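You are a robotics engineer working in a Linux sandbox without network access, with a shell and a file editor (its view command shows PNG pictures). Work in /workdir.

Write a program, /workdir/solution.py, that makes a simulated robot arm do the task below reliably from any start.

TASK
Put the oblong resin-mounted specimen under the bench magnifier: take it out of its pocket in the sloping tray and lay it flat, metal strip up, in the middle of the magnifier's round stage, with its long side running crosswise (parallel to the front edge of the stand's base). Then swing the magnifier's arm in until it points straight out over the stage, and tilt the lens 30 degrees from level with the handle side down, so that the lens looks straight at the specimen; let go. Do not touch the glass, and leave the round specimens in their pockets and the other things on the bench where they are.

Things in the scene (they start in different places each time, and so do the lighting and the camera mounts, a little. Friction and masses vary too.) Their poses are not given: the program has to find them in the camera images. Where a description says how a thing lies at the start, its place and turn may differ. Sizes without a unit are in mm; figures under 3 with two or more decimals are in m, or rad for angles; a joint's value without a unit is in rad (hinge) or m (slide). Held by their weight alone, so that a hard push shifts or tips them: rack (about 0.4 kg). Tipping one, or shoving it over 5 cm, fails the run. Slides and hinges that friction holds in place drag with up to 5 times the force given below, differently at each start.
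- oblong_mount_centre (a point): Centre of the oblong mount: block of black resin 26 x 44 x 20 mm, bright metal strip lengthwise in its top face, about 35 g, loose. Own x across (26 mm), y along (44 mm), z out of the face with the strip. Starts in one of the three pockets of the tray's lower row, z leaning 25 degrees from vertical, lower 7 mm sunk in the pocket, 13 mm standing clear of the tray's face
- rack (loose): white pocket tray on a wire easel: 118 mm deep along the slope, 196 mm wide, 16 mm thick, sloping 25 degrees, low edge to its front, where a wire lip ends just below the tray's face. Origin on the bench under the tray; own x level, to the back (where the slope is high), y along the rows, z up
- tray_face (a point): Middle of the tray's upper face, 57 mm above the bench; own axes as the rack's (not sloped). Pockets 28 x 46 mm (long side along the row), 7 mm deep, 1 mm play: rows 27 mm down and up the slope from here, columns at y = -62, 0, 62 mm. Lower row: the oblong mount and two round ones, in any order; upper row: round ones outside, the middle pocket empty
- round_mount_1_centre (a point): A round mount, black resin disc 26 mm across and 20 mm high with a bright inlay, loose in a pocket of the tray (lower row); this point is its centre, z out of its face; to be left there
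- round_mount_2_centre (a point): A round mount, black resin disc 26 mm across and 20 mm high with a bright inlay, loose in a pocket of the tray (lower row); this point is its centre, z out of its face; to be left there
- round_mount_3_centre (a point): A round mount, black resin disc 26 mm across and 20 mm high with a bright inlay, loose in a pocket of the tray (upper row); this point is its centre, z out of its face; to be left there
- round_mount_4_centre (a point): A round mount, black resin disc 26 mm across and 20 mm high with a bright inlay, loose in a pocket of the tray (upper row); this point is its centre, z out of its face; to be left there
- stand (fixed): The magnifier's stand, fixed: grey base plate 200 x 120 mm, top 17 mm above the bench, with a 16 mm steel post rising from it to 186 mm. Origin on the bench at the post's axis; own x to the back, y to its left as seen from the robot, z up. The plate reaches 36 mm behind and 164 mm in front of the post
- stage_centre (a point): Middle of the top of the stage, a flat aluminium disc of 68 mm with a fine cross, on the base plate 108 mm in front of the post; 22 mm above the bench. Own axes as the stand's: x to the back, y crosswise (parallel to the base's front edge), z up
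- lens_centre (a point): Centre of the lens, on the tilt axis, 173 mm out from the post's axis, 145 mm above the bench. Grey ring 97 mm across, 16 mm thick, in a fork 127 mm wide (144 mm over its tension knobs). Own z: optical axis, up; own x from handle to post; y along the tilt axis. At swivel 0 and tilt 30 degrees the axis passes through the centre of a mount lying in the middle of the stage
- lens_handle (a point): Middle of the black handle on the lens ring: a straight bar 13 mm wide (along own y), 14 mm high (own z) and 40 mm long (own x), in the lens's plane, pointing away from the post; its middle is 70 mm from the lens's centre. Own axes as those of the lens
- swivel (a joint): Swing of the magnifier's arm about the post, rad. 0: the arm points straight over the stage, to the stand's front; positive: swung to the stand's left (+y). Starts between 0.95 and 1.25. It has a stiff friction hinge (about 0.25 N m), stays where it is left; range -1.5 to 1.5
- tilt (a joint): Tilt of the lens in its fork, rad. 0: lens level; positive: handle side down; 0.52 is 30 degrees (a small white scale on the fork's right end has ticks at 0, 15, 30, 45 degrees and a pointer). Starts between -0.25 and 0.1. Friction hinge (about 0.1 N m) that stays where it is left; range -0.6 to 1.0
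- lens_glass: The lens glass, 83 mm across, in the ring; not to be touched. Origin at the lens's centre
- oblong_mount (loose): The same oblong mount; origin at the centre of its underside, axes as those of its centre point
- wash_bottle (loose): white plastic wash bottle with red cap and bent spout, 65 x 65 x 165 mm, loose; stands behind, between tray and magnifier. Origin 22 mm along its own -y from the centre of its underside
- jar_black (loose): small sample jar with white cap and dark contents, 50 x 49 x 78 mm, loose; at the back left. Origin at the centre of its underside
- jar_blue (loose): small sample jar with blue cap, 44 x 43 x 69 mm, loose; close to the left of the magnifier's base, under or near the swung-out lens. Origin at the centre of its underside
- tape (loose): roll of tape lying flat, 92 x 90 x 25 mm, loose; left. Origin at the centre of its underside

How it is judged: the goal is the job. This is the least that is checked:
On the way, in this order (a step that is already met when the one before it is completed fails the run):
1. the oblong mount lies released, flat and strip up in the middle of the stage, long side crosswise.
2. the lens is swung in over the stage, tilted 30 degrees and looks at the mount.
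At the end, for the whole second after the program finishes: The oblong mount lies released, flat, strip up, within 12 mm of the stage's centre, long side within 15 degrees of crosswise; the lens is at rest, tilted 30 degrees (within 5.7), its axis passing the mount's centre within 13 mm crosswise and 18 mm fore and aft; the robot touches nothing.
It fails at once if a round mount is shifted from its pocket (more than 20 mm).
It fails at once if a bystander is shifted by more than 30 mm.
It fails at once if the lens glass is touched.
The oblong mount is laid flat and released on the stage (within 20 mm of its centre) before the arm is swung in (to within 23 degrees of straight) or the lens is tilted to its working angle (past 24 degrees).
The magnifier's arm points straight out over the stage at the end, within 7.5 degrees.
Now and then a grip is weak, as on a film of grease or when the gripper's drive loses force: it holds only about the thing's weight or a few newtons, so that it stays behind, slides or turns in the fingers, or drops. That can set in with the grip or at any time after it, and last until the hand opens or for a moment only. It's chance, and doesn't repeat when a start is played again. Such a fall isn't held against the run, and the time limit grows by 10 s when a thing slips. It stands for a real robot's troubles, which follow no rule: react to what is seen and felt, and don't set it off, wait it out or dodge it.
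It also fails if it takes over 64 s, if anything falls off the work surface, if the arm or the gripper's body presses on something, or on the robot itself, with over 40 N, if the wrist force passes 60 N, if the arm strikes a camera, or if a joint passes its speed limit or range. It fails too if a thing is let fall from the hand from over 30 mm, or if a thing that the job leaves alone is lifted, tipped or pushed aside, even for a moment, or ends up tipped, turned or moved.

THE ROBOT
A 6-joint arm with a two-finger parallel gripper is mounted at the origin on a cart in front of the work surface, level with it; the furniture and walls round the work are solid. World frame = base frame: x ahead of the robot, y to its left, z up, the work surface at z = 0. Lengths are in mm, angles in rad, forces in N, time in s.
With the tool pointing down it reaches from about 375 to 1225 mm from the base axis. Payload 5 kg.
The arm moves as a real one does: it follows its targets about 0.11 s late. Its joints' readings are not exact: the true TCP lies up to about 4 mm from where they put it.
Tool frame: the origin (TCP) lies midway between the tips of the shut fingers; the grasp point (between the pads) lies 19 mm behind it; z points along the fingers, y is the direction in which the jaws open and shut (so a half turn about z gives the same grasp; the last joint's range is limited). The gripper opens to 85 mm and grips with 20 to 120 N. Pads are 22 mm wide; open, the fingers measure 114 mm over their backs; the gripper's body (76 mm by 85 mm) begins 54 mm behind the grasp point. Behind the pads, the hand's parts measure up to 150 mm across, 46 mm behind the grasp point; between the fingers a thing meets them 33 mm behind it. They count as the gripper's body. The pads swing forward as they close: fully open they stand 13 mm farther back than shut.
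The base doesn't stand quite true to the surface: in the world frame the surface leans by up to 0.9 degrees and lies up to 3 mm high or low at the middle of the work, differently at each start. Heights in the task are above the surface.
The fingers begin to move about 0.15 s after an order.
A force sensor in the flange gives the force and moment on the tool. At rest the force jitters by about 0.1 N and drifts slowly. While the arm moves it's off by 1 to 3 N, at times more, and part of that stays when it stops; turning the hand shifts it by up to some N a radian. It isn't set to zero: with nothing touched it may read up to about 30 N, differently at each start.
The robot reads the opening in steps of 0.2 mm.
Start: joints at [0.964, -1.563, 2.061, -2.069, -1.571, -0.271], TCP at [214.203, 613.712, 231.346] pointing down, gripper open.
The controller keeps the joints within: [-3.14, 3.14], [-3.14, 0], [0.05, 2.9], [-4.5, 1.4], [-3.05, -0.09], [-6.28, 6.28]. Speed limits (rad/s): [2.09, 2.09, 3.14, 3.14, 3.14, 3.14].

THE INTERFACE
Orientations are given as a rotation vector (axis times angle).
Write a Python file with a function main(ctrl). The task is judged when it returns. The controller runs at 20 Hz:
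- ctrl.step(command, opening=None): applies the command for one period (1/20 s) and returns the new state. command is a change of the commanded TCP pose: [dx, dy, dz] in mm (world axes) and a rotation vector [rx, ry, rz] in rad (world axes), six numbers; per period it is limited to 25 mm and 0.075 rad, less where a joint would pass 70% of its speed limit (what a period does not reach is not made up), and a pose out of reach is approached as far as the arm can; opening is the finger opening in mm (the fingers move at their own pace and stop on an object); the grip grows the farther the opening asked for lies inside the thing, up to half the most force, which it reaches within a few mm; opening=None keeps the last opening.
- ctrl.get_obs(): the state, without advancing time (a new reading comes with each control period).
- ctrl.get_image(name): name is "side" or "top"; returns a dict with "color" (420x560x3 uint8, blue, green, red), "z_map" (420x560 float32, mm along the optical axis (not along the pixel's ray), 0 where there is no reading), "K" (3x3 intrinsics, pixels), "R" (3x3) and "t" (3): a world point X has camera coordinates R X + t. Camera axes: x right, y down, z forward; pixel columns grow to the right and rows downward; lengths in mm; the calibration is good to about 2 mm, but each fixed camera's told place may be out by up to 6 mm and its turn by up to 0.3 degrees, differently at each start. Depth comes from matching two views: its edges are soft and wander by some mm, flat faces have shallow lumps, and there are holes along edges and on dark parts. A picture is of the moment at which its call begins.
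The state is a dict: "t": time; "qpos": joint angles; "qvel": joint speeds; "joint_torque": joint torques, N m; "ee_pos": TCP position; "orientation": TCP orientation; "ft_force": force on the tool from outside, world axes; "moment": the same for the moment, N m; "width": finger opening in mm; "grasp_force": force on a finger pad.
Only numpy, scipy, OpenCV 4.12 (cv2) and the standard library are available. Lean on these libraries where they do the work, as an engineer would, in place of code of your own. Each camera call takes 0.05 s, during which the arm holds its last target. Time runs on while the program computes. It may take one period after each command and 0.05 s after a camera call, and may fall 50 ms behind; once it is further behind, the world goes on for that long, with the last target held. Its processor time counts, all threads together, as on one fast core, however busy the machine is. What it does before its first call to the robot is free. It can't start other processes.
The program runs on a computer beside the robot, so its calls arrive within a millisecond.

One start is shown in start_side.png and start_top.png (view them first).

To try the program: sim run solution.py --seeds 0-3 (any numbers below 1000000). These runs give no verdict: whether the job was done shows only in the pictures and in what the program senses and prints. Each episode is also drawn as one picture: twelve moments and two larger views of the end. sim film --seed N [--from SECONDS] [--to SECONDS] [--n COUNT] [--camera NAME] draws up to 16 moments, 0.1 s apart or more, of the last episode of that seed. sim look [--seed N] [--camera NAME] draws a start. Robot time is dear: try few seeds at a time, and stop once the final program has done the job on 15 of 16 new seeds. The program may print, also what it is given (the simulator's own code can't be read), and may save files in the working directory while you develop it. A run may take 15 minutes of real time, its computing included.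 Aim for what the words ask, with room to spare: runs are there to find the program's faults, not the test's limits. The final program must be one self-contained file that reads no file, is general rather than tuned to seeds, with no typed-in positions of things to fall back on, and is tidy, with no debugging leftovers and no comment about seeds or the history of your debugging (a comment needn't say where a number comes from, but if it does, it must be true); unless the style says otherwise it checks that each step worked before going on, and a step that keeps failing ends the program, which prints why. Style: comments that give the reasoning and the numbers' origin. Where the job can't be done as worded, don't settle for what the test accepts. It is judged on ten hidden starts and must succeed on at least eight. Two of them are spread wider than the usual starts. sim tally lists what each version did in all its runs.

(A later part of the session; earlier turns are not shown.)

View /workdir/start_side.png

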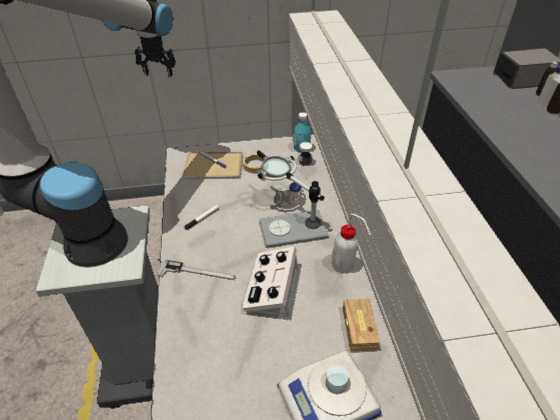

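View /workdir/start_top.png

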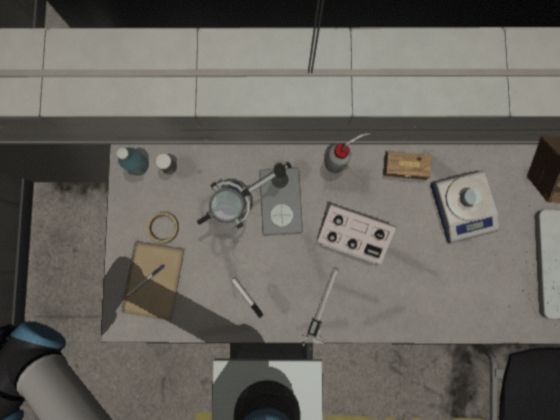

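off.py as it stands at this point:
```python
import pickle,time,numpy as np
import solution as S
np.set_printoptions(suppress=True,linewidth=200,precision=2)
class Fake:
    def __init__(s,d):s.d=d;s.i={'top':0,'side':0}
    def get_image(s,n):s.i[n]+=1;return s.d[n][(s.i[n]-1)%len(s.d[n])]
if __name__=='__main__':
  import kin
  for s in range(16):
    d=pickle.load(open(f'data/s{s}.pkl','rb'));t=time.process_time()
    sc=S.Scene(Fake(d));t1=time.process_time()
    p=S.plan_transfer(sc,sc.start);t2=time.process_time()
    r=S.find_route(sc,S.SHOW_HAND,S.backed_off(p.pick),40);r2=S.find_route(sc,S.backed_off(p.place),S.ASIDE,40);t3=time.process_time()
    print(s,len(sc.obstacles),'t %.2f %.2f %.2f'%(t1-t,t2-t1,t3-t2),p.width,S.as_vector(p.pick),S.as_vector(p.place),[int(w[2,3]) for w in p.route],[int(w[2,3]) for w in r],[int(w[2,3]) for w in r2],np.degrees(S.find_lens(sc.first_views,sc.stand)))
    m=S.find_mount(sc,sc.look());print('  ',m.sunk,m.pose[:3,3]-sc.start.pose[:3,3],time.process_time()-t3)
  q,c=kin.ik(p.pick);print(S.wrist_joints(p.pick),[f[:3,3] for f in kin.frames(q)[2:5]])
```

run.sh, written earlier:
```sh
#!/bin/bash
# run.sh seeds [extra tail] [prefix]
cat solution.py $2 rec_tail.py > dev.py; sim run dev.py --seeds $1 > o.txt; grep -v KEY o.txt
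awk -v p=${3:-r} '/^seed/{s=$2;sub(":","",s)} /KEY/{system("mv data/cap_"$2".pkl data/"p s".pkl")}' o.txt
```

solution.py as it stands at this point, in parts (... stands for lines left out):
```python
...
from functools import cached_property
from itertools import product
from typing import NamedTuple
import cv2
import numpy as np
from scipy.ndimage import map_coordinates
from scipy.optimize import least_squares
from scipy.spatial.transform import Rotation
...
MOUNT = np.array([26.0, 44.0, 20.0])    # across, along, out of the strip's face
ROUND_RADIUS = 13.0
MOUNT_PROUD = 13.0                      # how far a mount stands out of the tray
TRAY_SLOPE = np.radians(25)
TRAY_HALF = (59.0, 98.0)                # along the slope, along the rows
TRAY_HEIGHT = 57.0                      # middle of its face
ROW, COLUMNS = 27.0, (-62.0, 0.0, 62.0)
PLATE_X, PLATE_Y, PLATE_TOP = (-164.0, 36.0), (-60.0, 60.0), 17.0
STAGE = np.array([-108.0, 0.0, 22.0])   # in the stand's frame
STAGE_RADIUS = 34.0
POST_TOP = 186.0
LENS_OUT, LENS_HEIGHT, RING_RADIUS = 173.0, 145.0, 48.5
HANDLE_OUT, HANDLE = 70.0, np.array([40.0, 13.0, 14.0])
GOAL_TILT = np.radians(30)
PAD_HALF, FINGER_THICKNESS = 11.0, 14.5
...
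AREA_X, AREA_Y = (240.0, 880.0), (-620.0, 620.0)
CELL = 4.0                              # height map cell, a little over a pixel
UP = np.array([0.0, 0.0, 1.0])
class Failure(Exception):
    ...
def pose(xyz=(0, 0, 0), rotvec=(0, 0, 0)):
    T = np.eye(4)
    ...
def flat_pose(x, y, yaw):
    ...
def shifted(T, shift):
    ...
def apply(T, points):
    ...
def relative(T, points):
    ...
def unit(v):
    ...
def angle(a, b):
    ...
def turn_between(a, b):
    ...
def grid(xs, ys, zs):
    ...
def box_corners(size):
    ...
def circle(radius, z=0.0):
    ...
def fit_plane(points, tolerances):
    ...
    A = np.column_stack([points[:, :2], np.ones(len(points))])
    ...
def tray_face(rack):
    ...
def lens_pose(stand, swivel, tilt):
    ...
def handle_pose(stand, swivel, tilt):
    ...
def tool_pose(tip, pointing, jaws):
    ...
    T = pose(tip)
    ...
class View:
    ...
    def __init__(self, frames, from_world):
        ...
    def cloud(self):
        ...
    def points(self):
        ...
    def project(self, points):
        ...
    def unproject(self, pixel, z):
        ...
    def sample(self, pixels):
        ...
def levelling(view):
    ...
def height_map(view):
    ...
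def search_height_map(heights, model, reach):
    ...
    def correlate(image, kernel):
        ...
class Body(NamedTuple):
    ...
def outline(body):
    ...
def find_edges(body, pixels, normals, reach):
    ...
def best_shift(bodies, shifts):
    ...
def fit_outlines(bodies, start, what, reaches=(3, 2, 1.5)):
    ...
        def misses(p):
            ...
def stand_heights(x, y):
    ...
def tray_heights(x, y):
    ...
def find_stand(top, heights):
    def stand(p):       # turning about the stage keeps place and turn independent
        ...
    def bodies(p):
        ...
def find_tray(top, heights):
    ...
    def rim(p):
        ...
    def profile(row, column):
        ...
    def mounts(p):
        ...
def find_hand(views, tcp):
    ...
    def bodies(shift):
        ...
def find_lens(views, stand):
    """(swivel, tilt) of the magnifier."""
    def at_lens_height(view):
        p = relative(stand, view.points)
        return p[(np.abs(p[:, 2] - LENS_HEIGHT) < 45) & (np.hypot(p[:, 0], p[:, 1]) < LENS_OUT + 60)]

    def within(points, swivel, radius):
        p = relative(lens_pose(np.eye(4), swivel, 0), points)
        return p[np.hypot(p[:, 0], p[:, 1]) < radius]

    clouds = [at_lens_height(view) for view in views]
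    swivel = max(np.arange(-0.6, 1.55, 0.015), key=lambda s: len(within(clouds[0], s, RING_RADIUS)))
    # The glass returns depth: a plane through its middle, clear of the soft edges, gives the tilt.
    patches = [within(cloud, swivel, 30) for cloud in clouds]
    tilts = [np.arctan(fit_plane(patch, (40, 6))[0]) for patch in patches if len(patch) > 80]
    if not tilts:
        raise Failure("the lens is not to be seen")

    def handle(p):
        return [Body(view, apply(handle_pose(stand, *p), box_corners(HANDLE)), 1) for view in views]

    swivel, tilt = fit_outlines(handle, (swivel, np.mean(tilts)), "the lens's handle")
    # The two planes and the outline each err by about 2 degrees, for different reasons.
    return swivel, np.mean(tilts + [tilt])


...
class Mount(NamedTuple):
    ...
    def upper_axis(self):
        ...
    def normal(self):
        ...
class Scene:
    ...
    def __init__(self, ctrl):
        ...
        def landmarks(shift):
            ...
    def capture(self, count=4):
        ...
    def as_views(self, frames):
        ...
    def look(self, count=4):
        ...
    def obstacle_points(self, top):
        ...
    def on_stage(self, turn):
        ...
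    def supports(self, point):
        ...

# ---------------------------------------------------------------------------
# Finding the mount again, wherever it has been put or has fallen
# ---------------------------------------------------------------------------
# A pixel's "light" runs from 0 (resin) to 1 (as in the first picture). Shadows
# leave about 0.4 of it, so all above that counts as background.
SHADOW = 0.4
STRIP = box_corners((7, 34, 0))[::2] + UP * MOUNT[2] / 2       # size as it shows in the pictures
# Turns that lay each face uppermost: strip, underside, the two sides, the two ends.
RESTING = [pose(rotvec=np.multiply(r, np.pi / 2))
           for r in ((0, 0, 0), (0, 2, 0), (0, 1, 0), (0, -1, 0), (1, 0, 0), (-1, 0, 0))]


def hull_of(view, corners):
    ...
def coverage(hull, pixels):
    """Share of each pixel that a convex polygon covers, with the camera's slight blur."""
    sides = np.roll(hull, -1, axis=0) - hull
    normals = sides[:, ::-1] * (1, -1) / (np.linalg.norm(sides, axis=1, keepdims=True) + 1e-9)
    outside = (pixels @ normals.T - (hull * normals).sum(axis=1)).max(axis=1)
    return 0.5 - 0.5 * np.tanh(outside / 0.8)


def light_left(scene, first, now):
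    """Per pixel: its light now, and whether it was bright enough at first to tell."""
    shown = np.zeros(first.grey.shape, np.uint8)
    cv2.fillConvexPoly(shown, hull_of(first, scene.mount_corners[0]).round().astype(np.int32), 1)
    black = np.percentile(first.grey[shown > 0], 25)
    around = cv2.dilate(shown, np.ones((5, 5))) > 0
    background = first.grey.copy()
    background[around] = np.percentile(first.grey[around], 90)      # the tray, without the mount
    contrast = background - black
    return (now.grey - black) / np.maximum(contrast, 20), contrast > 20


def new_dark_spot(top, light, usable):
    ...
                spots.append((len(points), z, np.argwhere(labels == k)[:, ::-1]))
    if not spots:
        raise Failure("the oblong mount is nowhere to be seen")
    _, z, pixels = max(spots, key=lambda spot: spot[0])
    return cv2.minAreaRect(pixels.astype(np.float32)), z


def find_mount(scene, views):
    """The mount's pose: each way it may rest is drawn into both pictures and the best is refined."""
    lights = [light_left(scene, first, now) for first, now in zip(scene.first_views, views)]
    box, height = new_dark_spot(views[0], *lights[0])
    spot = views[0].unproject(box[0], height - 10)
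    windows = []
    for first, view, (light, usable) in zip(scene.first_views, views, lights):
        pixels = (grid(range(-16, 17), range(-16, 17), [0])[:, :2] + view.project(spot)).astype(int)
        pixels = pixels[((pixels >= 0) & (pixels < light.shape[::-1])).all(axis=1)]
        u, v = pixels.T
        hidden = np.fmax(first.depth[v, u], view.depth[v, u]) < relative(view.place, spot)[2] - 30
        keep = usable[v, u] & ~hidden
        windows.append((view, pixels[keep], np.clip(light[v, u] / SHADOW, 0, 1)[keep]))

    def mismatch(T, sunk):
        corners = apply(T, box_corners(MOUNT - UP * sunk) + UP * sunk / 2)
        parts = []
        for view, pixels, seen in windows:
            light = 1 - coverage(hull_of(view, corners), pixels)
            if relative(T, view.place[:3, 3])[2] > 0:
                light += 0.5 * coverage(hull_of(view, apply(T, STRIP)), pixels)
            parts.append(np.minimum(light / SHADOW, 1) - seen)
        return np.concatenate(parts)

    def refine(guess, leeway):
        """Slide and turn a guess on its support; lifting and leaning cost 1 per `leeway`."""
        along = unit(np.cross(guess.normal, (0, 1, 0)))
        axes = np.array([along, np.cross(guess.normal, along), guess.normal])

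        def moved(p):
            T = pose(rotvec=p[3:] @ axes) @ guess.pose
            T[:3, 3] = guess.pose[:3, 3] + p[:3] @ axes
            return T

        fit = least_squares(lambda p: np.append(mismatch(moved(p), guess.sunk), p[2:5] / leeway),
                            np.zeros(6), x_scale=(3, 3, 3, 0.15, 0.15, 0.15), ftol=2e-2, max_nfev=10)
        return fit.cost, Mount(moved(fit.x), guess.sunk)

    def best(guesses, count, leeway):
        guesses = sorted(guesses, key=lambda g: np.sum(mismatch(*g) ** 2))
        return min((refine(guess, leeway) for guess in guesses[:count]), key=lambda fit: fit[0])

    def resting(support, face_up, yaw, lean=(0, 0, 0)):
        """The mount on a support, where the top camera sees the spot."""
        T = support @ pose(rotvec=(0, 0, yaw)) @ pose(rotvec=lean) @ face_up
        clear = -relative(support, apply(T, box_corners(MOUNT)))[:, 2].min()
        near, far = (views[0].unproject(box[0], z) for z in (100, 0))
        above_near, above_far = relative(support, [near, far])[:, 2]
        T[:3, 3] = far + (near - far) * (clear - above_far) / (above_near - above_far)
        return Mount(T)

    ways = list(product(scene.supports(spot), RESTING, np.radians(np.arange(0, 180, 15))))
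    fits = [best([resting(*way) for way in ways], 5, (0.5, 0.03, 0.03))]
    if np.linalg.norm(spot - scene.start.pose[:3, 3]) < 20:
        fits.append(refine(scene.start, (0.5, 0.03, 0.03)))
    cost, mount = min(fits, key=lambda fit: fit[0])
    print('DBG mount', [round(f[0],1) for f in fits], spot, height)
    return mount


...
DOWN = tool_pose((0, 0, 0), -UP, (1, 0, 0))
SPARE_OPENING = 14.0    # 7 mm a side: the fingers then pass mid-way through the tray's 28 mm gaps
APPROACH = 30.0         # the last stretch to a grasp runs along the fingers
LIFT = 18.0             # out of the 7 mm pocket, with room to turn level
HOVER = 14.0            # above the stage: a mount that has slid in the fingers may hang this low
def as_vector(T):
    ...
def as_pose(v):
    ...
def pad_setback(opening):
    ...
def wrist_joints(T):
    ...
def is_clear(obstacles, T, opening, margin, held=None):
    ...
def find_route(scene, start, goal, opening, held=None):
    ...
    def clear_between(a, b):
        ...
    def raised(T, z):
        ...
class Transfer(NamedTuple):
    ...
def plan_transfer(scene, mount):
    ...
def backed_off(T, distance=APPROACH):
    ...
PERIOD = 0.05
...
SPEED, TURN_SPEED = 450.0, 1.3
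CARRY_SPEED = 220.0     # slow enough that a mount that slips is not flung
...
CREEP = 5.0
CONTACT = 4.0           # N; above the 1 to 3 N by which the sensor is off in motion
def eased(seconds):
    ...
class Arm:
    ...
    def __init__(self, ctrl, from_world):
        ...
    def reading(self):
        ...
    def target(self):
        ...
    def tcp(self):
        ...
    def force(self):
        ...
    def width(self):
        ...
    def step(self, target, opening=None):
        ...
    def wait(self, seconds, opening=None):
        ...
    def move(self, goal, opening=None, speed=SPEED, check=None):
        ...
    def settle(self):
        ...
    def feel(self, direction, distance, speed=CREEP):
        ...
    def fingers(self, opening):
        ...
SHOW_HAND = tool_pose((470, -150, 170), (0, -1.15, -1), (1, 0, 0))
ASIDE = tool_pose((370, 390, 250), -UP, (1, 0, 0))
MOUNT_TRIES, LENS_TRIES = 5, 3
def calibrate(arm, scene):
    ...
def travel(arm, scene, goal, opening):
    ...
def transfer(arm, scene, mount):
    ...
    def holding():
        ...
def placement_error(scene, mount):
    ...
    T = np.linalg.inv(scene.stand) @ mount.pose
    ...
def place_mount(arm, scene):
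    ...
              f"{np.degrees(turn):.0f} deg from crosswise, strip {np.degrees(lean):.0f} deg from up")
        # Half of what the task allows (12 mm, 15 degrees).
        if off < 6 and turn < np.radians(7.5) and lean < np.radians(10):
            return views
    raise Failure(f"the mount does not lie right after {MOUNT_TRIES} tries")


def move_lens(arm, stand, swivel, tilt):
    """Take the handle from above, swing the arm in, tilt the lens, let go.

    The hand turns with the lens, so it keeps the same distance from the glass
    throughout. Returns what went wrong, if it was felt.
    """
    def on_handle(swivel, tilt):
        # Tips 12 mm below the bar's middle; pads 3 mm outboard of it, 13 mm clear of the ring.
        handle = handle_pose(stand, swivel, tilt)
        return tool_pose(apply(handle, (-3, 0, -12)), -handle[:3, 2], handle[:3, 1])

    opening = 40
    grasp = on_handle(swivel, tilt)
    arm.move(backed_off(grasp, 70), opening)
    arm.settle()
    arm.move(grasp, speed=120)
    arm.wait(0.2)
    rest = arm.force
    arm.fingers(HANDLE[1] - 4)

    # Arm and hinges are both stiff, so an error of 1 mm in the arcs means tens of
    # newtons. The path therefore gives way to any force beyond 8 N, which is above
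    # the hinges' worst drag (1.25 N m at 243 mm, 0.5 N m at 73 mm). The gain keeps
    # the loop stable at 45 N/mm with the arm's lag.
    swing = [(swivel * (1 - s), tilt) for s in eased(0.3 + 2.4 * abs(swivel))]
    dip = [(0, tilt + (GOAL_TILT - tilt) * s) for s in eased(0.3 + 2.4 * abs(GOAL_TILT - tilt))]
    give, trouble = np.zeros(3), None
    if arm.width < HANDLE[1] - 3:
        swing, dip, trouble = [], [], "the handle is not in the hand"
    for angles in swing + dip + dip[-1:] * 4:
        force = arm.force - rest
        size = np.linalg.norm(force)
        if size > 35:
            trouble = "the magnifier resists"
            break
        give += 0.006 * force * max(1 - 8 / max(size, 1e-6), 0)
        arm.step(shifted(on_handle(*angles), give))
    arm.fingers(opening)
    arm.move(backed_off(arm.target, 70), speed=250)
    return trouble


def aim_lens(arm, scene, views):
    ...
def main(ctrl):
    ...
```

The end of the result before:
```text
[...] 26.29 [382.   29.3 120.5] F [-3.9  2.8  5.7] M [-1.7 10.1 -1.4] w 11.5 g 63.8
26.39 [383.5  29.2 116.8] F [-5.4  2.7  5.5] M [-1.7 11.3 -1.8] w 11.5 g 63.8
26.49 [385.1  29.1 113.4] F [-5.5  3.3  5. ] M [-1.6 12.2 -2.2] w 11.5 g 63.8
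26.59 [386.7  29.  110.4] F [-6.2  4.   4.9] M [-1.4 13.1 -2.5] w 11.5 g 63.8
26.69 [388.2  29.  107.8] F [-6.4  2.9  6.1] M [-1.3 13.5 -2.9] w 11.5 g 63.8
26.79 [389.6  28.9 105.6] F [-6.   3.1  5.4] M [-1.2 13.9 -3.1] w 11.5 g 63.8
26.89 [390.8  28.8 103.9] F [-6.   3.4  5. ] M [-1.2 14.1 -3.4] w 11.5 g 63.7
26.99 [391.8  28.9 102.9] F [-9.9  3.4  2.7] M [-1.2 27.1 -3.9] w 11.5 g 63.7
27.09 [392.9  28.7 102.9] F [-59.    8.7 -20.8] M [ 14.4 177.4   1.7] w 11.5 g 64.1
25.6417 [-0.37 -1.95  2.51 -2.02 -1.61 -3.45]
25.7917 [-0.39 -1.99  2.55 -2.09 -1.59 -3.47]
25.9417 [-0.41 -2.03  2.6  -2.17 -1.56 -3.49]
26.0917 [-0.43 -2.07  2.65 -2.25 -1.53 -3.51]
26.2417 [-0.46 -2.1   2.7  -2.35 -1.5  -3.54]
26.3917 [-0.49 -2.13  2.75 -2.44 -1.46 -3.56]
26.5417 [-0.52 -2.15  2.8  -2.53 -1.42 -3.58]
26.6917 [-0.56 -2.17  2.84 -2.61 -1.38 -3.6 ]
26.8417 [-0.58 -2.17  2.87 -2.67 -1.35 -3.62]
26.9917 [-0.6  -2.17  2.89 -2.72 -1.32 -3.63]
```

```bash
cd /workdir; python3 - <<'E'
s=open('solution.py').read()
a=s.index("def move_lens");b=s.index("    # Arm and hinges are both stiff")
s=s[:a]+'''def on_handle(stand, swivel, tilt, pitch):
    """The TCP holding the handle, the hand leaning by `pitch` towards the post.

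    The pads cross the bar 5 mm outboard of its middle, which at any pitch up to
    30 degrees leaves 8 mm to the ring; the tips reach 10 mm past it.
    """
    frame = handle_pose(stand, swivel, tilt) @ pose((-5, 0, 0), (0, pitch, 0))
    return tool_pose(apply(frame, -10 * UP), -frame[:3, 2], frame[:3, 1])


def handle_pitch(stand):
    """Tilting the lens leans the hand towards the robot's base, and with a near stand
    the elbow can't fold so far: take the least pitch that leaves it room."""
    for pitch in np.radians([10, 15, 20, 25, 30]):
        end = on_handle(stand, 0, GOAL_TILT, pitch)
        # Tried 15 mm nearer the base, as the path may give way a little.
        if all(wrist_joints(shifted(T, -15 * unit(T[:3, 3] * (1, 1, 0)))) is not None
               for T in (end, backed_off(end, 70))):
            return pitch
    raise Failure("the magnifier stands too near the robot for its lens to be tilted")


def move_lens(arm, stand, swivel, tilt):
    """Take the handle from above, swing the arm in, tilt the lens, let go.

    The hand turns with the lens, so it keeps the same distance from the glass
    throughout. Returns what went wrong, if it was felt.
    """
    opening, pitch = 40, handle_pitch(stand)
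    grasp = on_handle(stand, swivel, tilt, pitch)
    arm.move(backed_off(grasp, 70), opening)
    arm.settle()
    arm.move(grasp, speed=120)
    arm.wait(0.2)
    rest = arm.force
    arm.fingers(HANDLE[1] - 4)

'''+s[b:]
s=s.replace("shifted(on_handle(*angles), give)","shifted(on_handle(stand, *angles, pitch), give)")
s=s.replace("    # The two planes and the outline","    print('DBG tilts',np.degrees(tilts).round(1),np.degrees(tilt).round(1))\n    # The two planes and the outline")
s=s.replace("    arm.fingers(opening)\n    arm.move(backed_off(arm.target, 70)","    print('DBG give',give.round(1),np.degrees(pitch))\n    arm.fingers(opening)\n    arm.move(backed_off(arm.target, 70)")
open('solution.py','w').write(s)
E
./run.sh 1-6
```

```text
seed 1: ran (32.76 s, 0.81 s of it while the program computed)
  peaks (forces smoothed over 0.04 s; joint_speed as a share of its limit): {'wrist_N': 7.19, 'joint_speed': 0.55}
  printed:
    DBG mount [np.float64(7.3)] [504.25177747  27.58170186  27.22668076] 37.22668076387417
    18.5 s: mount 2.2 mm from the stage's centre, 2 deg from crosswise, strip 0 deg from up
    DBG tilts [-15.6 -13. ] -11.5
    DBG give [-0.   0.   0.1] 10.0
    DBG tilts [24.4 27.1] 30.7
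    31.0 s: swivel -0.0 deg, tilt 27.4 deg
    Done.
seed 2: ran (19.42 s, 0.97 s of it while the program computed)
  peaks (forces smoothed over 0.04 s; joint_speed as a share of its limit): {'wrist_N': 5.52, 'joint_speed': 0.46}
  printed:
    DBG mount [np.float64(43.9)] [ 245.11914393 -137.03721005    5.24247957] 15.24247956841839
    17.3 s: mount 310.3 mm from the stage's centre, 78 deg from crosswise, strip 1 deg from up
    Stopped: the oblong mount lies where the hand cannot take it.
seed 3: ran (31.84 s, 0.84 s of it while the program computed)
  peaks (forces smoothed over 0.04 s; joint_speed as a share of its limit): {'wrist_N': 14.52, 'joint_speed': 0.6}
  printed:
    DBG mount [np.float64(13.8)] [522.06880144 -12.63399599  27.77508701] 37.775087009671935
    17.3 s: mount 1.7 mm from the stage's centre, 0 deg from crosswise, strip 2 deg from up
    DBG tilts [-12.4 -14.1] -10.8
    DBG give [ 0.8  0.2 -0.5] 10.0
    DBG tilts [33.4 28.7] 30.2
    30.1 s: swivel -0.2 deg, tilt 30.8 deg
    Done.
seed 4: ran (30.64 s, 0.74 s of it while the program computed)
  peaks (forces smoothed over 0.04 s; joint_speed as a share of its limit): {'wrist_N': 23.82, 'joint_speed': 0.53}
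  printed:
    DBG mount [np.float64(15.1)] [560.73856637  38.75102257  29.68922893] 39.68922892767648
    17.0 s: mount 1.2 mm from the stage's centre, 2 deg from crosswise, strip 2 deg from up
    DBG tilts [-3.6 -5.9] -4.7
    DBG give [1.1 0.4 0.1] 10.0
    DBG tilts [30.7 30. ] 30.4
    28.9 s: swivel 0.4 deg, tilt 30.4 deg
    Done.
seed 5: ran (34.93 s, 0.88 s of it while the program computed)
  peaks (forces smoothed over 0.04 s; joint_speed as a share of its limit): {'wrist_N': 22.11, 'joint_speed': 0.49}
  printed:
    DBG mount [np.float64(12.0)] [585.66553215 117.52208696  27.26322234] 37.26322234325364
    21.7 s: mount 2.6 mm from the stage's centre, 1 deg from crosswise, strip 1 deg from up
    DBG tilts [ 1.  -0.1] -1.3
    DBG give [ 2.6  0.1 -0.6] 10.0
    DBG tilts [31.5 27.3] 29.6
    33.2 s: swivel -0.0 deg, tilt 29.5 deg
    Done.
seed 6: ran (30.46 s, 0.81 s of it while the program computed)
  peaks (forces smoothed over 0.04 s; joint_speed as a share of its limit): {'wrist_N': 13.15, 'joint_speed': 0.57}
  printed:
    DBG mount [np.float64(6.6)] [485.18519306   7.71107159  30.81778396] 40.817783955832006
    16.8 s: mount 1.9 mm from the stage's centre, 1 deg from crosswise, strip 0 deg from up
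    DBG tilts [ 0.4 -1.6] -2.6
    DBG give [ 0.4  0.  -0.2] 14.999999999999998
    DBG tilts [27.1 26.9] 28.9
    28.7 s: swivel -0.2 deg, tilt 27.6 deg
    Done.
seed 1 drawn, picture: /workdir/pics/film_34_1.png
seed 2 drawn, picture: /workdir/pics/film_34_2.png
seed 3 drawn, picture: /workdir/pics/film_34_3.png
seed 4 drawn, picture: /workdir/pics/film_34_4.png
seed 5 drawn, picture: /workdir/pics/film_34_5.png
seed 6 drawn, picture: /workdir/pics/film_34_6.png
6 run
```

View /workdir/pics/film_34_2.png

```bash
cd /workdir; cat > rep.py <<'E'
import pickle,numpy as np,cv2,itertools
import solution as S
from off import Fake
def load(name):
    d=pickle.load(open(f'data/{name}.pkl','rb'));looks=[]
    for k,g in itertools.groupby(d['ims'],key=lambda x:x[0]):
        g=list(g);looks.append({n:[i for _,m,i in g if m==n] for n in('top','side')})
    sc=S.Scene(Fake(looks[0]))
    return sc,[sc.as_views([l['top'],l['side']]) for l in looks],d,looks
E
python3 - <<'E'
from rep import *
sc,V,d,L=load('r2');R=[]
for k in(0,1):
    l,u=S.light_left(sc,sc.first_views[k],V[2][k])
    im=L[2][('top','side')[k]][0]['color'].copy();m=im.copy();m[(l<.25)&u]=(0,0,255)
    R.append(np.hstack([im,m]))
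cv2.imwrite('pics/m.png',cv2.resize(np.vstack(R),None,fx=1.6,fy=1.6))
E
```

View /workdir/pics/m.png

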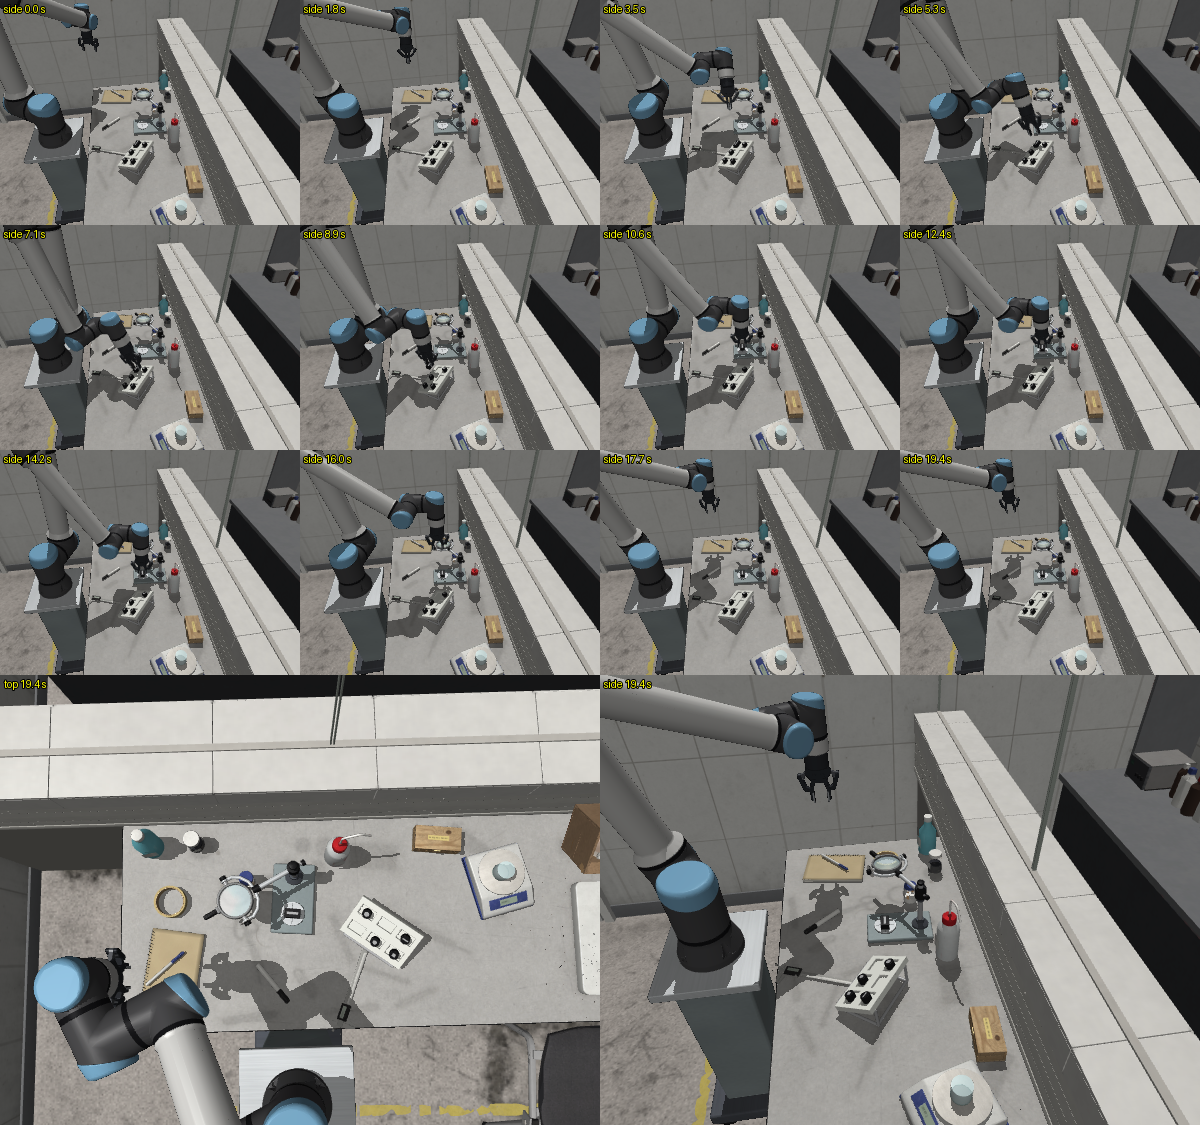

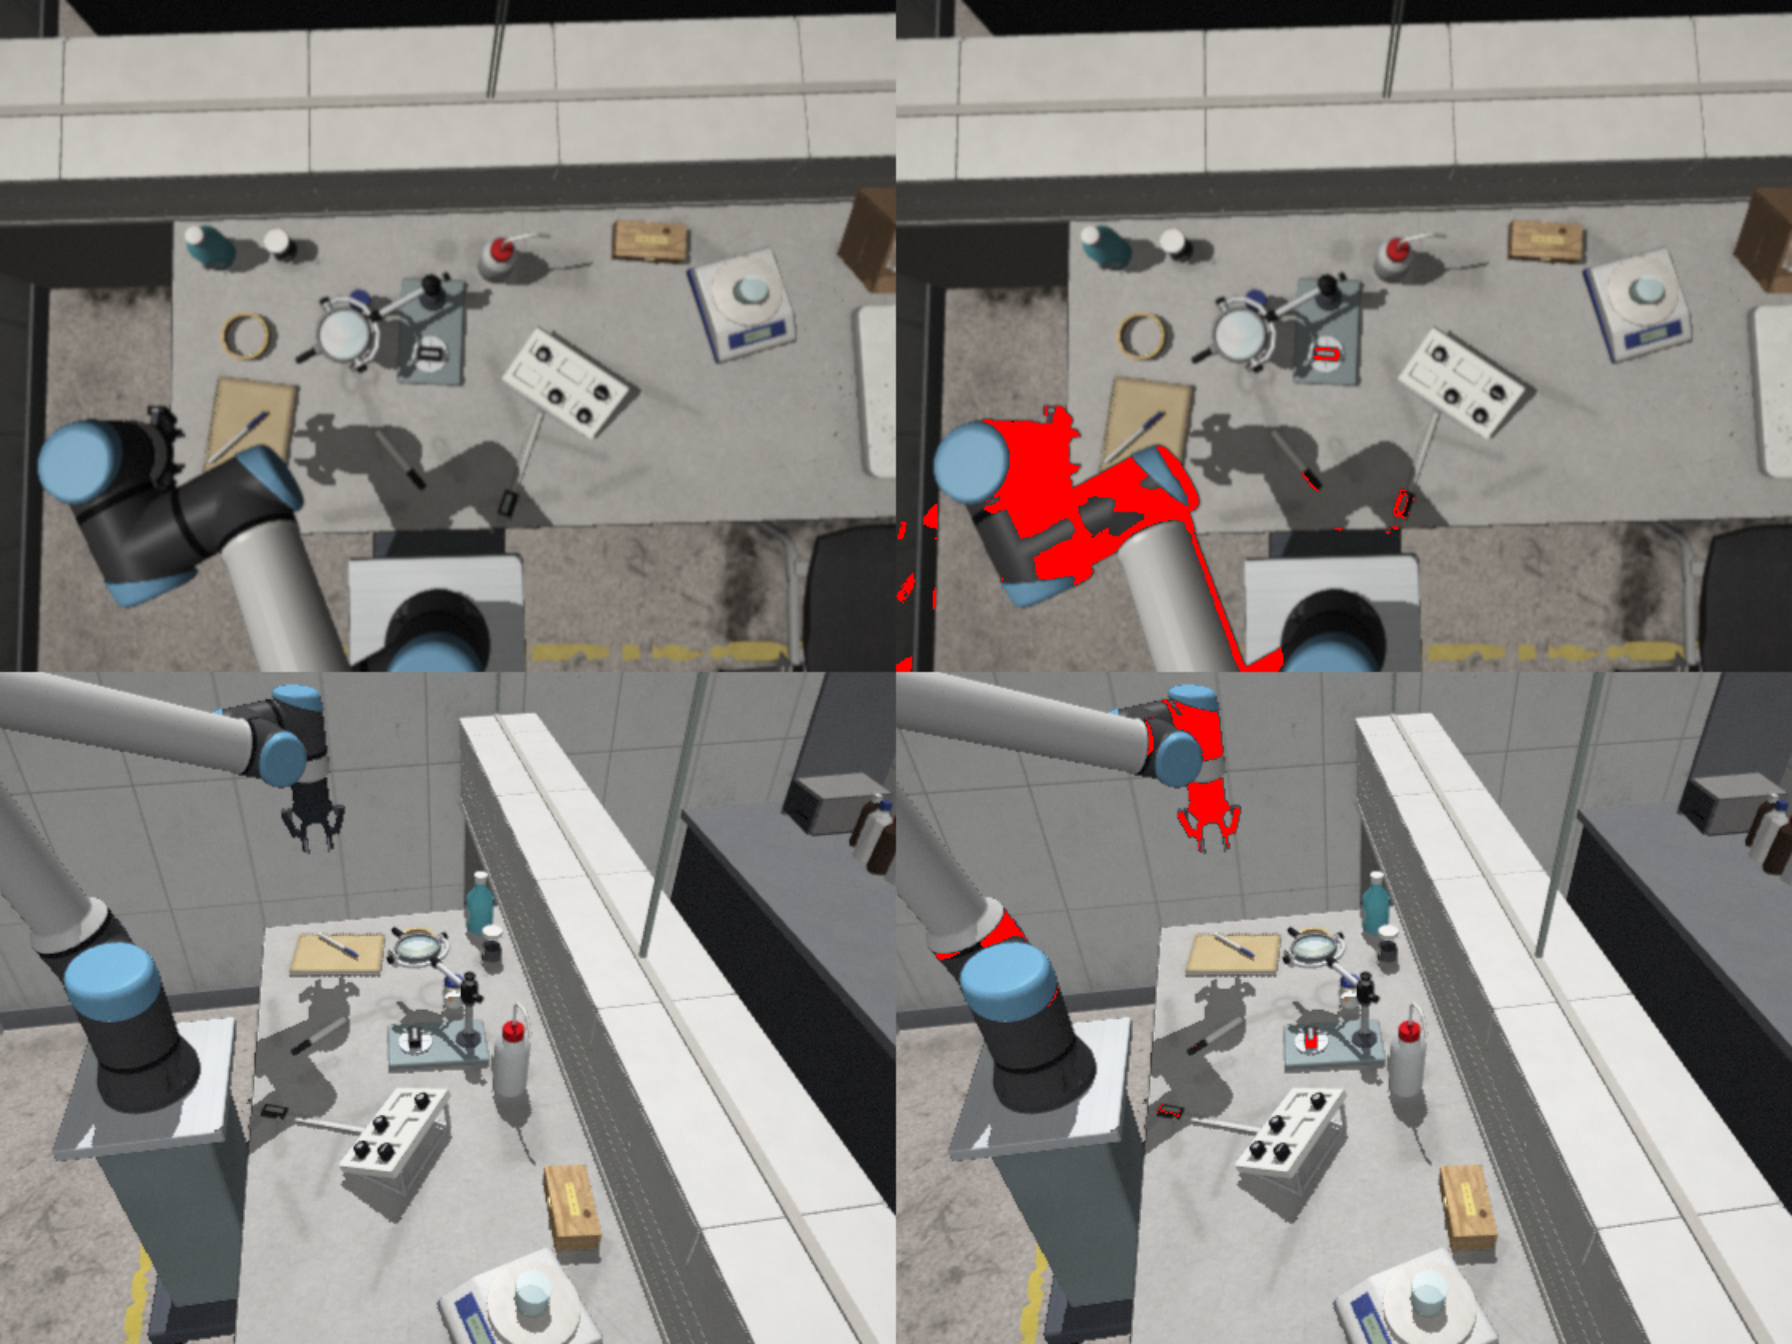

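```bash
cd /workdir; python3 - <<'E'
s=open('solution.py').read()
a=s.index("def light_left");b=s.index("def find_mount")
s=s[:a]+'''def starting_pixels(scene, view):
    """Mask of where the mount shows in the first picture."""
    mask = np.zeros(view.grey.shape, np.uint8)
    return cv2.fillConvexPoly(mask, hull_of(view, scene.mount_corners[0]).round().astype(np.int32), 1)


def light_left(scene, first, now):
    """Per pixel: its light now, and whether it was bright enough at first to tell."""
    shown = starting_pixels(scene, first)
    black = np.percentile(first.grey[shown > 0], 25)
    around = cv2.dilate(shown, np.ones((5, 5))) > 0
    background = first.grey.copy()
    background[around] = np.percentile(first.grey[around], 90)      # the tray, without the mount
    contrast = background - black
    return (now.grey - black) / np.maximum(contrast, 20), contrast > 20


def find_spot(scene, top, light):
    """Middle pixel and height of the mount-sized spot that has both darkened and risen.

    Darkness alone would not do: the arm's shadow makes other dark things black.
    """
    first = scene.first_views[0]
    rise = first.depth - top.depth + MOUNT_PROUD * starting_pixels(scene, first)
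    # Black resin leaves holes in the depth, so a missing reading is no evidence against it.
    changed = (light < 0.35) & ~(rise < 6) & ~(rise > 70)
    changed = cv2.morphologyEx(changed.astype(np.uint8), cv2.MORPH_CLOSE, np.ones((5, 5)))
    _, labels, stats, middles = cv2.connectedComponentsWithStats(changed)
    risen = np.bincount(labels[(rise > 6) & (rise < 70)], minlength=len(stats))
    # At 3 mm a pixel the mount covers 60 (on end) to 190 pixels (seen at a slant).
    for k in np.argsort(-risen):
        if k and risen[k] > 12 and stats[k, cv2.CC_STAT_AREA] < 400:
            x, y, z = np.nanpercentile(top.cloud[labels == k], 70, axis=0)
            if AREA_X[0] < x < AREA_X[1] and AREA_Y[0] < y < AREA_Y[1] and 8 < z < 125:
                return middles[k], z
    raise Failure("the oblong mount is nowhere to be seen")


'''+s[b:]
s=s.replace("box, height = new_dark_spot(views[0], *lights[0])","middle, height = find_spot(scene, views[0], lights[0][0])").replace("unproject(box[0]","unproject(middle")
open('solution.py','w').write(s)
E
cat > t6.py <<'E'
import sys
from rep import *
np.set_printoptions(suppress=True,linewidth=200,precision=1)
R=[]
for a in sys.argv[1:]:
    n,*ks=a.split(':');sc,V,d,L=load(n)
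    for k in map(int,ks or [2]):
        m=S.find_mount(sc,V[k]);print(n,k,m.sunk,m.pose[:3,3],'strip',m.pose[:3,2]*10,'y',m.pose[:3,1]*10,S.placement_error(sc,m)[0]);r=[]
        for v in V[k]:
            c=v.project(m.pose[:3,3]).round().astype(int)-18;f=8
            im=cv2.cvtColor(cv2.resize(v.grey[c[1]:c[1]+36,c[0]:c[0]+36].astype(np.uint8),None,fx=f,fy=f,interpolation=cv2.INTER_CUBIC),cv2.COLOR_GRAY2BGR)
            for cs,col in((S.box_corners(S.MOUNT),(0,255,0)),(S.STRIP,(0,0,255))):
                cv2.polylines(im,[((S.hull_of(v,S.apply(m.pose,cs))-c+.5)*f).astype(np.int32)],True,col)
            r.append(im)
        R.append(np.hstack(r))
while len(R)%3:R.append(R[0]*0)
cv2.imwrite('pics/m.png',np.vstack([np.hstack(R[i:i+3]) for i in range(0,len(R),3)]))
E
python3 t6.py r0 r1 r2:2:0 r3 r4:2:0 r5 r6
```

View /workdir/pics/m.png

```text
DBG mount [np.float64(7.8)] [561.1  60.6  31.4] 41.43206439150722
r0 2 0.0 [560.2  59.9  32.1] strip [-0.1  0.  10. ] y [ 1.3  9.9 -0. ] 2.2289182501103717
DBG mount [np.float64(7.3)] [507.   30.1  29. ] 38.986416823365516
r1 2 0.0 [506.8  29.9  32.1] strip [-0.  0. 10.] y [ 0.9 10.  -0. ] 2.1461775135388
DBG mount [np.float64(12.5)] [528.2  -0.5  31.5] 41.54214858866949
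r2 2 0.0 [527.7  -1.   32. ] strip [-0.1  0.1 10. ] y [ 0.9 10.  -0.1] 2.112794849165654
DBG mount [np.float64(17.5), np.float64(6.5)] [ 478.6 -175.1   46.3] 56.3176881552378
r2 0 7.0 [ 479.1 -175.3   48.3] strip [-3.5  2.4  9. ] y [5.8 8.1 0.1] 183.0833012262325
DBG mount [np.float64(13.7)] [525.   -9.8  31.7] 41.667047243794016
r3 2 0.0 [525.1  -9.3  32.2] strip [-0.3 -0.  10. ] y [-1.5  9.9 -0. ] 1.7166002402552252
DBG mount [np.float64(15.0)] [563.   41.3  30.6] 40.573572149546294
r4 2 0.0 [561.8  42.7  32.3] strip [-0.3  0.1 10. ] y [-1.3 -9.9  0. ] 0.6767059645564197
DBG mount [np.float64(9.9), np.float64(8.7)] [ 475.6 -301.7   47.3] 57.30906170623871
r4 0 7.0 [ 476.1 -301.3   48.3] strip [-4.3  0.3  9. ] y [ 0.9 10.   0.1] 355.10612228618623
DBG mount [np.float64(12.0)] [588.5 118.   29.6] 39.5516746852677
r5 2 0.0 [588.3 119.4  32.1] strip [-0.1 -0.  10. ] y [ -0.2 -10.   -0. ] 2.502986979882647
DBG mount [np.float64(6.6)] [489.3  10.7  32.2] 42.17514389522059
r6 2 0.0 [488.7  11.2  32.2] strip [-0.1  0.  10. ] y [  0.2 -10.    0. ] 1.8435389309564525
```

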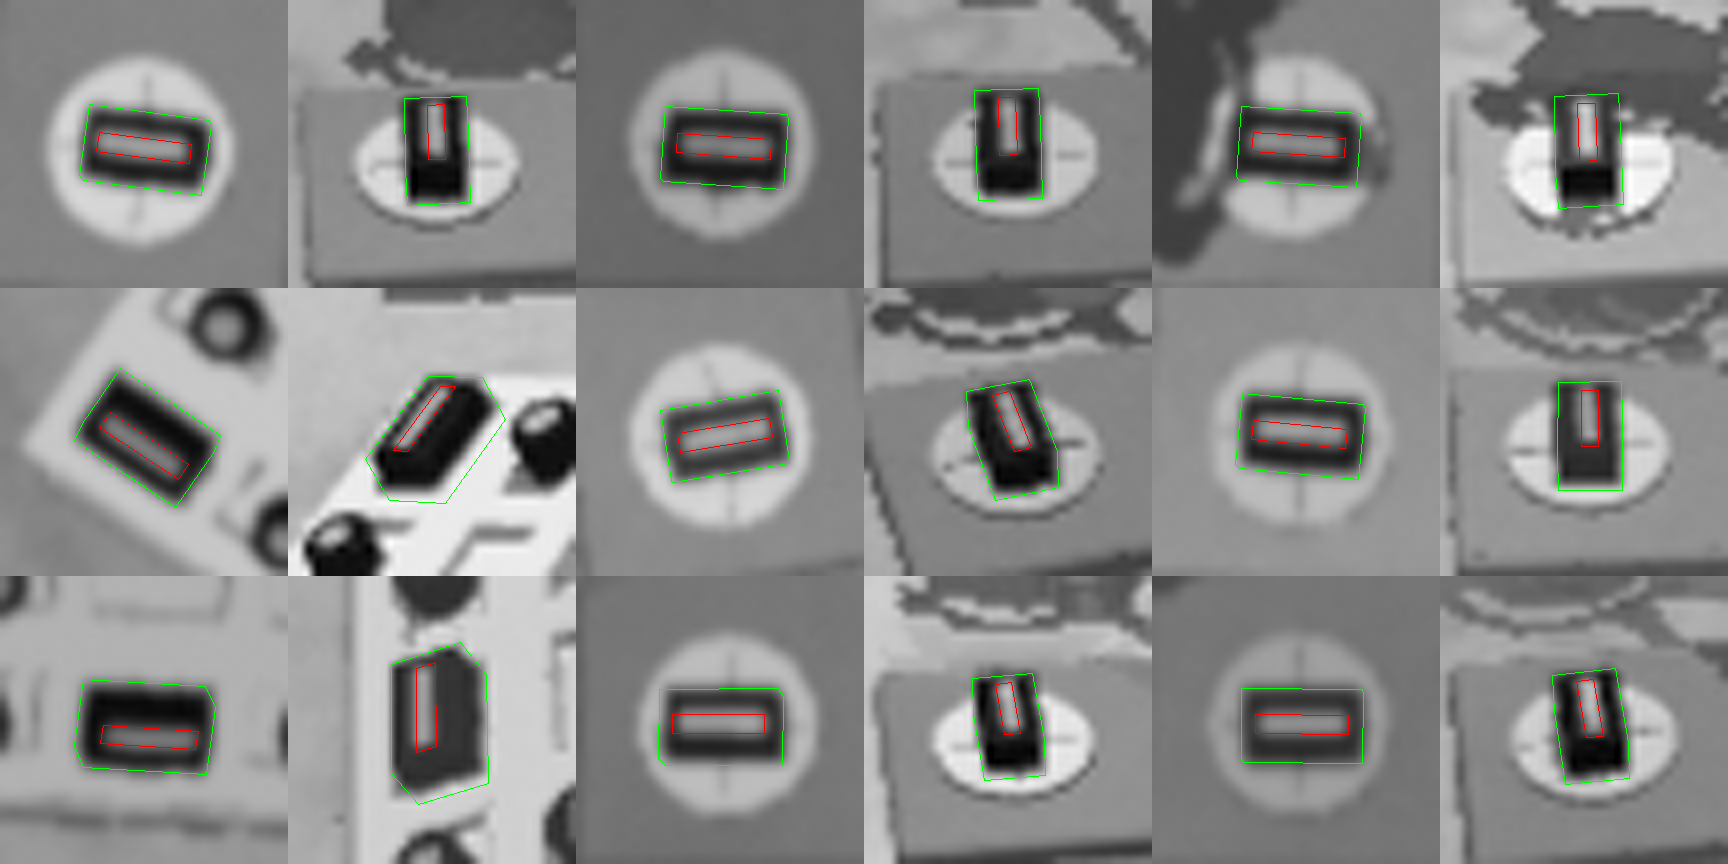

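```bash
cd /workdir; python3 - <<'E'
s=open('solution.py').read()
s=s.replace('''    # The two planes and the outline each err by about 2 degrees, for different reasons.
    return swivel, np.mean(tilts + [tilt])''','''    # Each plane errs by about 2 degrees. The outline does a little better with the arm swung
    # out, and much better with it swung in, when the side camera sees the handle broadside.
    return swivel, np.average(tilts + [tilt], weights=[1] * len(tilts) + [1 + 5 * np.cos(swivel) ** 2])''')
s=s.replace("STRIP = box_corners((7, 34, 0))[::2]","STRIP = box_corners((8, 35, 0))[::2]")
s=s.replace('''        windows.append((view, pixels[keep], np.clip(light[v, u] / SHADOW, 0, 1)[keep]))''','''        seen = light[v, u][keep]
        # The resin is glossy, so how black it looks depends on how it lies.
        resin = np.clip(np.median(np.sort(seen)[:100]), 0, 0.2) if len(seen) else 0
        windows.append((view, pixels[keep], np.clip(seen / SHADOW, 0, 1), resin))''')
s=s.replace('''        for view, pixels, seen in windows:
            light = 1 - coverage(hull_of(view, corners), pixels)''','''        for view, pixels, seen, resin in windows:
            light = 1 - (1 - resin) * coverage(hull_of(view, corners), pixels)''')
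open('solution.py','w').write(s)
s=open('rec_tail.py').read()
s=s.replace("        k='%d'","""        w=[(round(o['t'],1),round(o['grasp_force'])) for i,(c,op,o) in enumerate(r.log) if op is not None and op<10 and i+8<len(r.log)]
        seg=[];op0=None
        for c,op,o in r.log:
            op0=op0 if op is None else op
            if op0 and op0<10 and o['grasp_force']<45 and abs(o['width']-op0)>1 and o['grasp_force']>0: seg.append((round(o['t'],1),round(o['grasp_force'],1)))
        if len(seg)>2: print('WEAK',seg[0],seg[len(seg)//2],seg[-1])
        k='%d'""")
open('rec_tail.py','w').write(s)
E
python3 t6.py r0 r1 r2:2:0 r3 r4:2:0 r5 r6 | grep DBG; ./run.sh 7-14
```

```text
DBG mount [np.float64(11.9)] [561.1  60.6  31.4] 41.43206439150722
DBG mount [np.float64(10.6)] [507.   30.1  29. ] 38.986416823365516
DBG mount [np.float64(11.4)] [528.2  -0.5  31.5] 41.54214858866949
DBG mount [np.float64(16.5), np.float64(7.5)] [ 478.6 -175.1   46.3] 56.3176881552378
DBG mount [np.float64(3.6)] [525.   -9.8  31.7] 41.667047243794016
DBG mount [np.float64(11.8)] [563.   41.3  30.6] 40.573572149546294
DBG mount [np.float64(8.9), np.float64(9.0)] [ 475.6 -301.7   47.3] 57.30906170623871
DBG mount [np.float64(6.6)] [588.5 118.   29.6] 39.5516746852677
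DBG mount [np.float64(7.5)] [489.3  10.7  32.2] 42.17514389522059
seed 7: ran (32.09 s, 0.79 s of it while the program computed)
  peaks (forces smoothed over 0.04 s; joint_speed as a share of its limit): {'wrist_N': 18.18, 'joint_speed': 0.56}
  printed:
    DBG mount [np.float64(4.6)] [525.37037351  51.99834564  31.62069054] 41.62069054064441
    18.5 s: mount 1.4 mm from the stage's centre, 1 deg from crosswise, strip 1 deg from up
    DBG tilts [7.  5.4] 1.8
    DBG give [0.7 0.1 0.2] 10.0
    DBG tilts [29.9 30.7] 31.0
    30.3 s: swivel -0.0 deg, tilt 30.8 deg
    Done.
    WEAK (8.1, 3.9) (21.6, 0.7) (21.7, 39.5)
seed 8: ran (33.14 s, 0.79 s of it while the program computed)
  peaks (forces smoothed over 0.04 s; joint_speed as a share of its limit): {'wrist_N': 9.32, 'joint_speed': 0.56}
  printed:
    DBG mount [np.float64(6.7)] [591.4738092  -77.68024221  32.87899977] 42.87899977074235
    18.4 s: mount 1.0 mm from the stage's centre, 2 deg from crosswise, strip 0 deg from up
    DBG tilts [-13.6  -9. ] -11.3
    DBG give [0.2 0.2 0.1] 10.0
    DBG tilts [28.1 30.7] 29.2
    31.4 s: swivel -0.1 deg, tilt 29.3 deg
    Done.
seed 9: ran (32.15 s, 0.9 s of it while the program computed)
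  peaks (forces smoothed over 0.04 s; joint_speed as a share of its limit): {'wrist_N': 11.52, 'joint_speed': 0.53}
  printed:
    DBG mount [np.float64(8.1)] [624.21018984 -23.00679071  32.47525863] 42.47525863246305
    17.9 s: mount 0.9 mm from the stage's centre, 1 deg from crosswise, strip 1 deg from up
    DBG tilts [ 0.5 -3.4] -2.1
    DBG give [-0.8  0.4  0.4] 10.0
    DBG tilts [27.9 30.6] 26.3
    30.4 s: swivel 0.4 deg, tilt 27.0 deg
    Done.
seed 10: ran (33.06 s, 0.96 s of it while the program computed)
  peaks (forces smoothed over 0.04 s; joint_speed as a share of its limit): {'wrist_N': 18.69, 'joint_speed': 0.61}
  printed:
    DBG mount [np.float64(5.2)] [ 515.93092262 -116.72959623   30.59524145] 40.595241450905675
    18.4 s: mount 0.4 mm from the stage's centre, 2 deg from crosswise, strip 0 deg from up
    DBG tilts [-10.4 -10.4] -8.0
    DBG give [-1.1  0.5  1.1] 10.0
    DBG tilts [25.8 26.9] 27.9
    31.2 s: swivel 0.5 deg, tilt 27.5 deg
    Done.
    WEAK (7.9, 3.7) (8.0, 1.1) (22.1, 42.0)
seed 11: ran (30.75 s, 0.75 s of it while the program computed)
  peaks (forces smoothed over 0.04 s; joint_speed as a share of its limit): {'wrist_N': 10.43, 'joint_speed': 0.51}
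  printed:
    DBG mount [np.float64(6.8)] [589.08147064  43.14403482  31.81153346] 41.81153346487561
    17.2 s: mount 2.5 mm from the stage's centre, 1 deg from crosswise, strip 1 deg from up
    DBG tilts [ 0.7 -0.2] -0.3
    DBG give [ 0.4  0.1 -0.2] 10.0
    DBG tilts [30.  27.6] 30.2
    28.9 s: swivel -0.1 deg, tilt 29.8 deg
    Done.
seed 12: ran (31.19 s, 0.74 s of it while the program computed)
  peaks (forces smoothed over 0.04 s; joint_speed as a share of its limit): {'wrist_N': 10.35, 'joint_speed': 0.52}
  printed:
    DBG mount [np.float64(10.1)] [589.05755109  75.32974911  31.67021217] 41.67021217283889
    17.9 s: mount 1.0 mm from the stage's centre, 1 deg from crosswise, strip 1 deg from up
    DBG tilts [ 0.2 -0.8] -0.7
    DBG give [-0.  0.  0.] 10.0
    DBG tilts [29.4 32.4] 30.7
    29.4 s: swivel 0.0 deg, tilt 30.7 deg
    Done.
seed 13: ran (30.92 s, 0.82 s of it while the program computed)
  peaks (forces smoothed over 0.04 s; joint_speed as a share of its limit): {'wrist_N': 11.39, 'joint_speed': 0.53}
  printed:
    DBG mount [np.float64(6.0)] [596.37055851   9.29417513  31.00868789] 41.00868789118847
    17.1 s: mount 0.6 mm from the stage's centre, 1 deg from crosswise, strip 1 deg from up
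    DBG tilts [-3.4  1.8] -0.1
    DBG give [0. 0. 0.] 10.0
    DBG tilts [29.4 30.1] 31.3
    29.1 s: swivel 0.6 deg, tilt 30.9 deg
    Done.
seed 14: ran (31.87 s, 0.82 s of it while the program computed)
  peaks (forces smoothed over 0.04 s; joint_speed as a share of its limit): {'wrist_N': 11.57, 'joint_speed': 0.64}
  printed:
    DBG mount [np.float64(6.6)] [504.24456457 -76.3122131   29.55989381] 39.55989381177776
    17.3 s: mount 0.7 mm from the stage's centre, 1 deg from crosswise, strip 0 deg from up
    DBG tilts [-3.5 -6.3] -2.9
    DBG give [-0.3 -0.1  0. ] 10.0
    DBG tilts [27.3 30.3] 29.7
    30.1 s: swivel -0.1 deg, tilt 29.4 deg
    Done.
seed 7 drawn, picture: /workdir/pics/film_42_7.png
seed 8 drawn, picture: /workdir/pics/film_42_8.png
seed 9 drawn, picture: /workdir/pics/film_42_9.png
seed 10 drawn, picture: /workdir/pics/film_42_10.png
seed 11 drawn, picture: /workdir/pics/film_42_11.png
seed 12 drawn, picture: /workdir/pics/film_42_12.png
seed 13 drawn, picture: /workdir/pics/film_42_13.png
seed 14 drawn, picture: /workdir/pics/film_42_14.png
8 run
```

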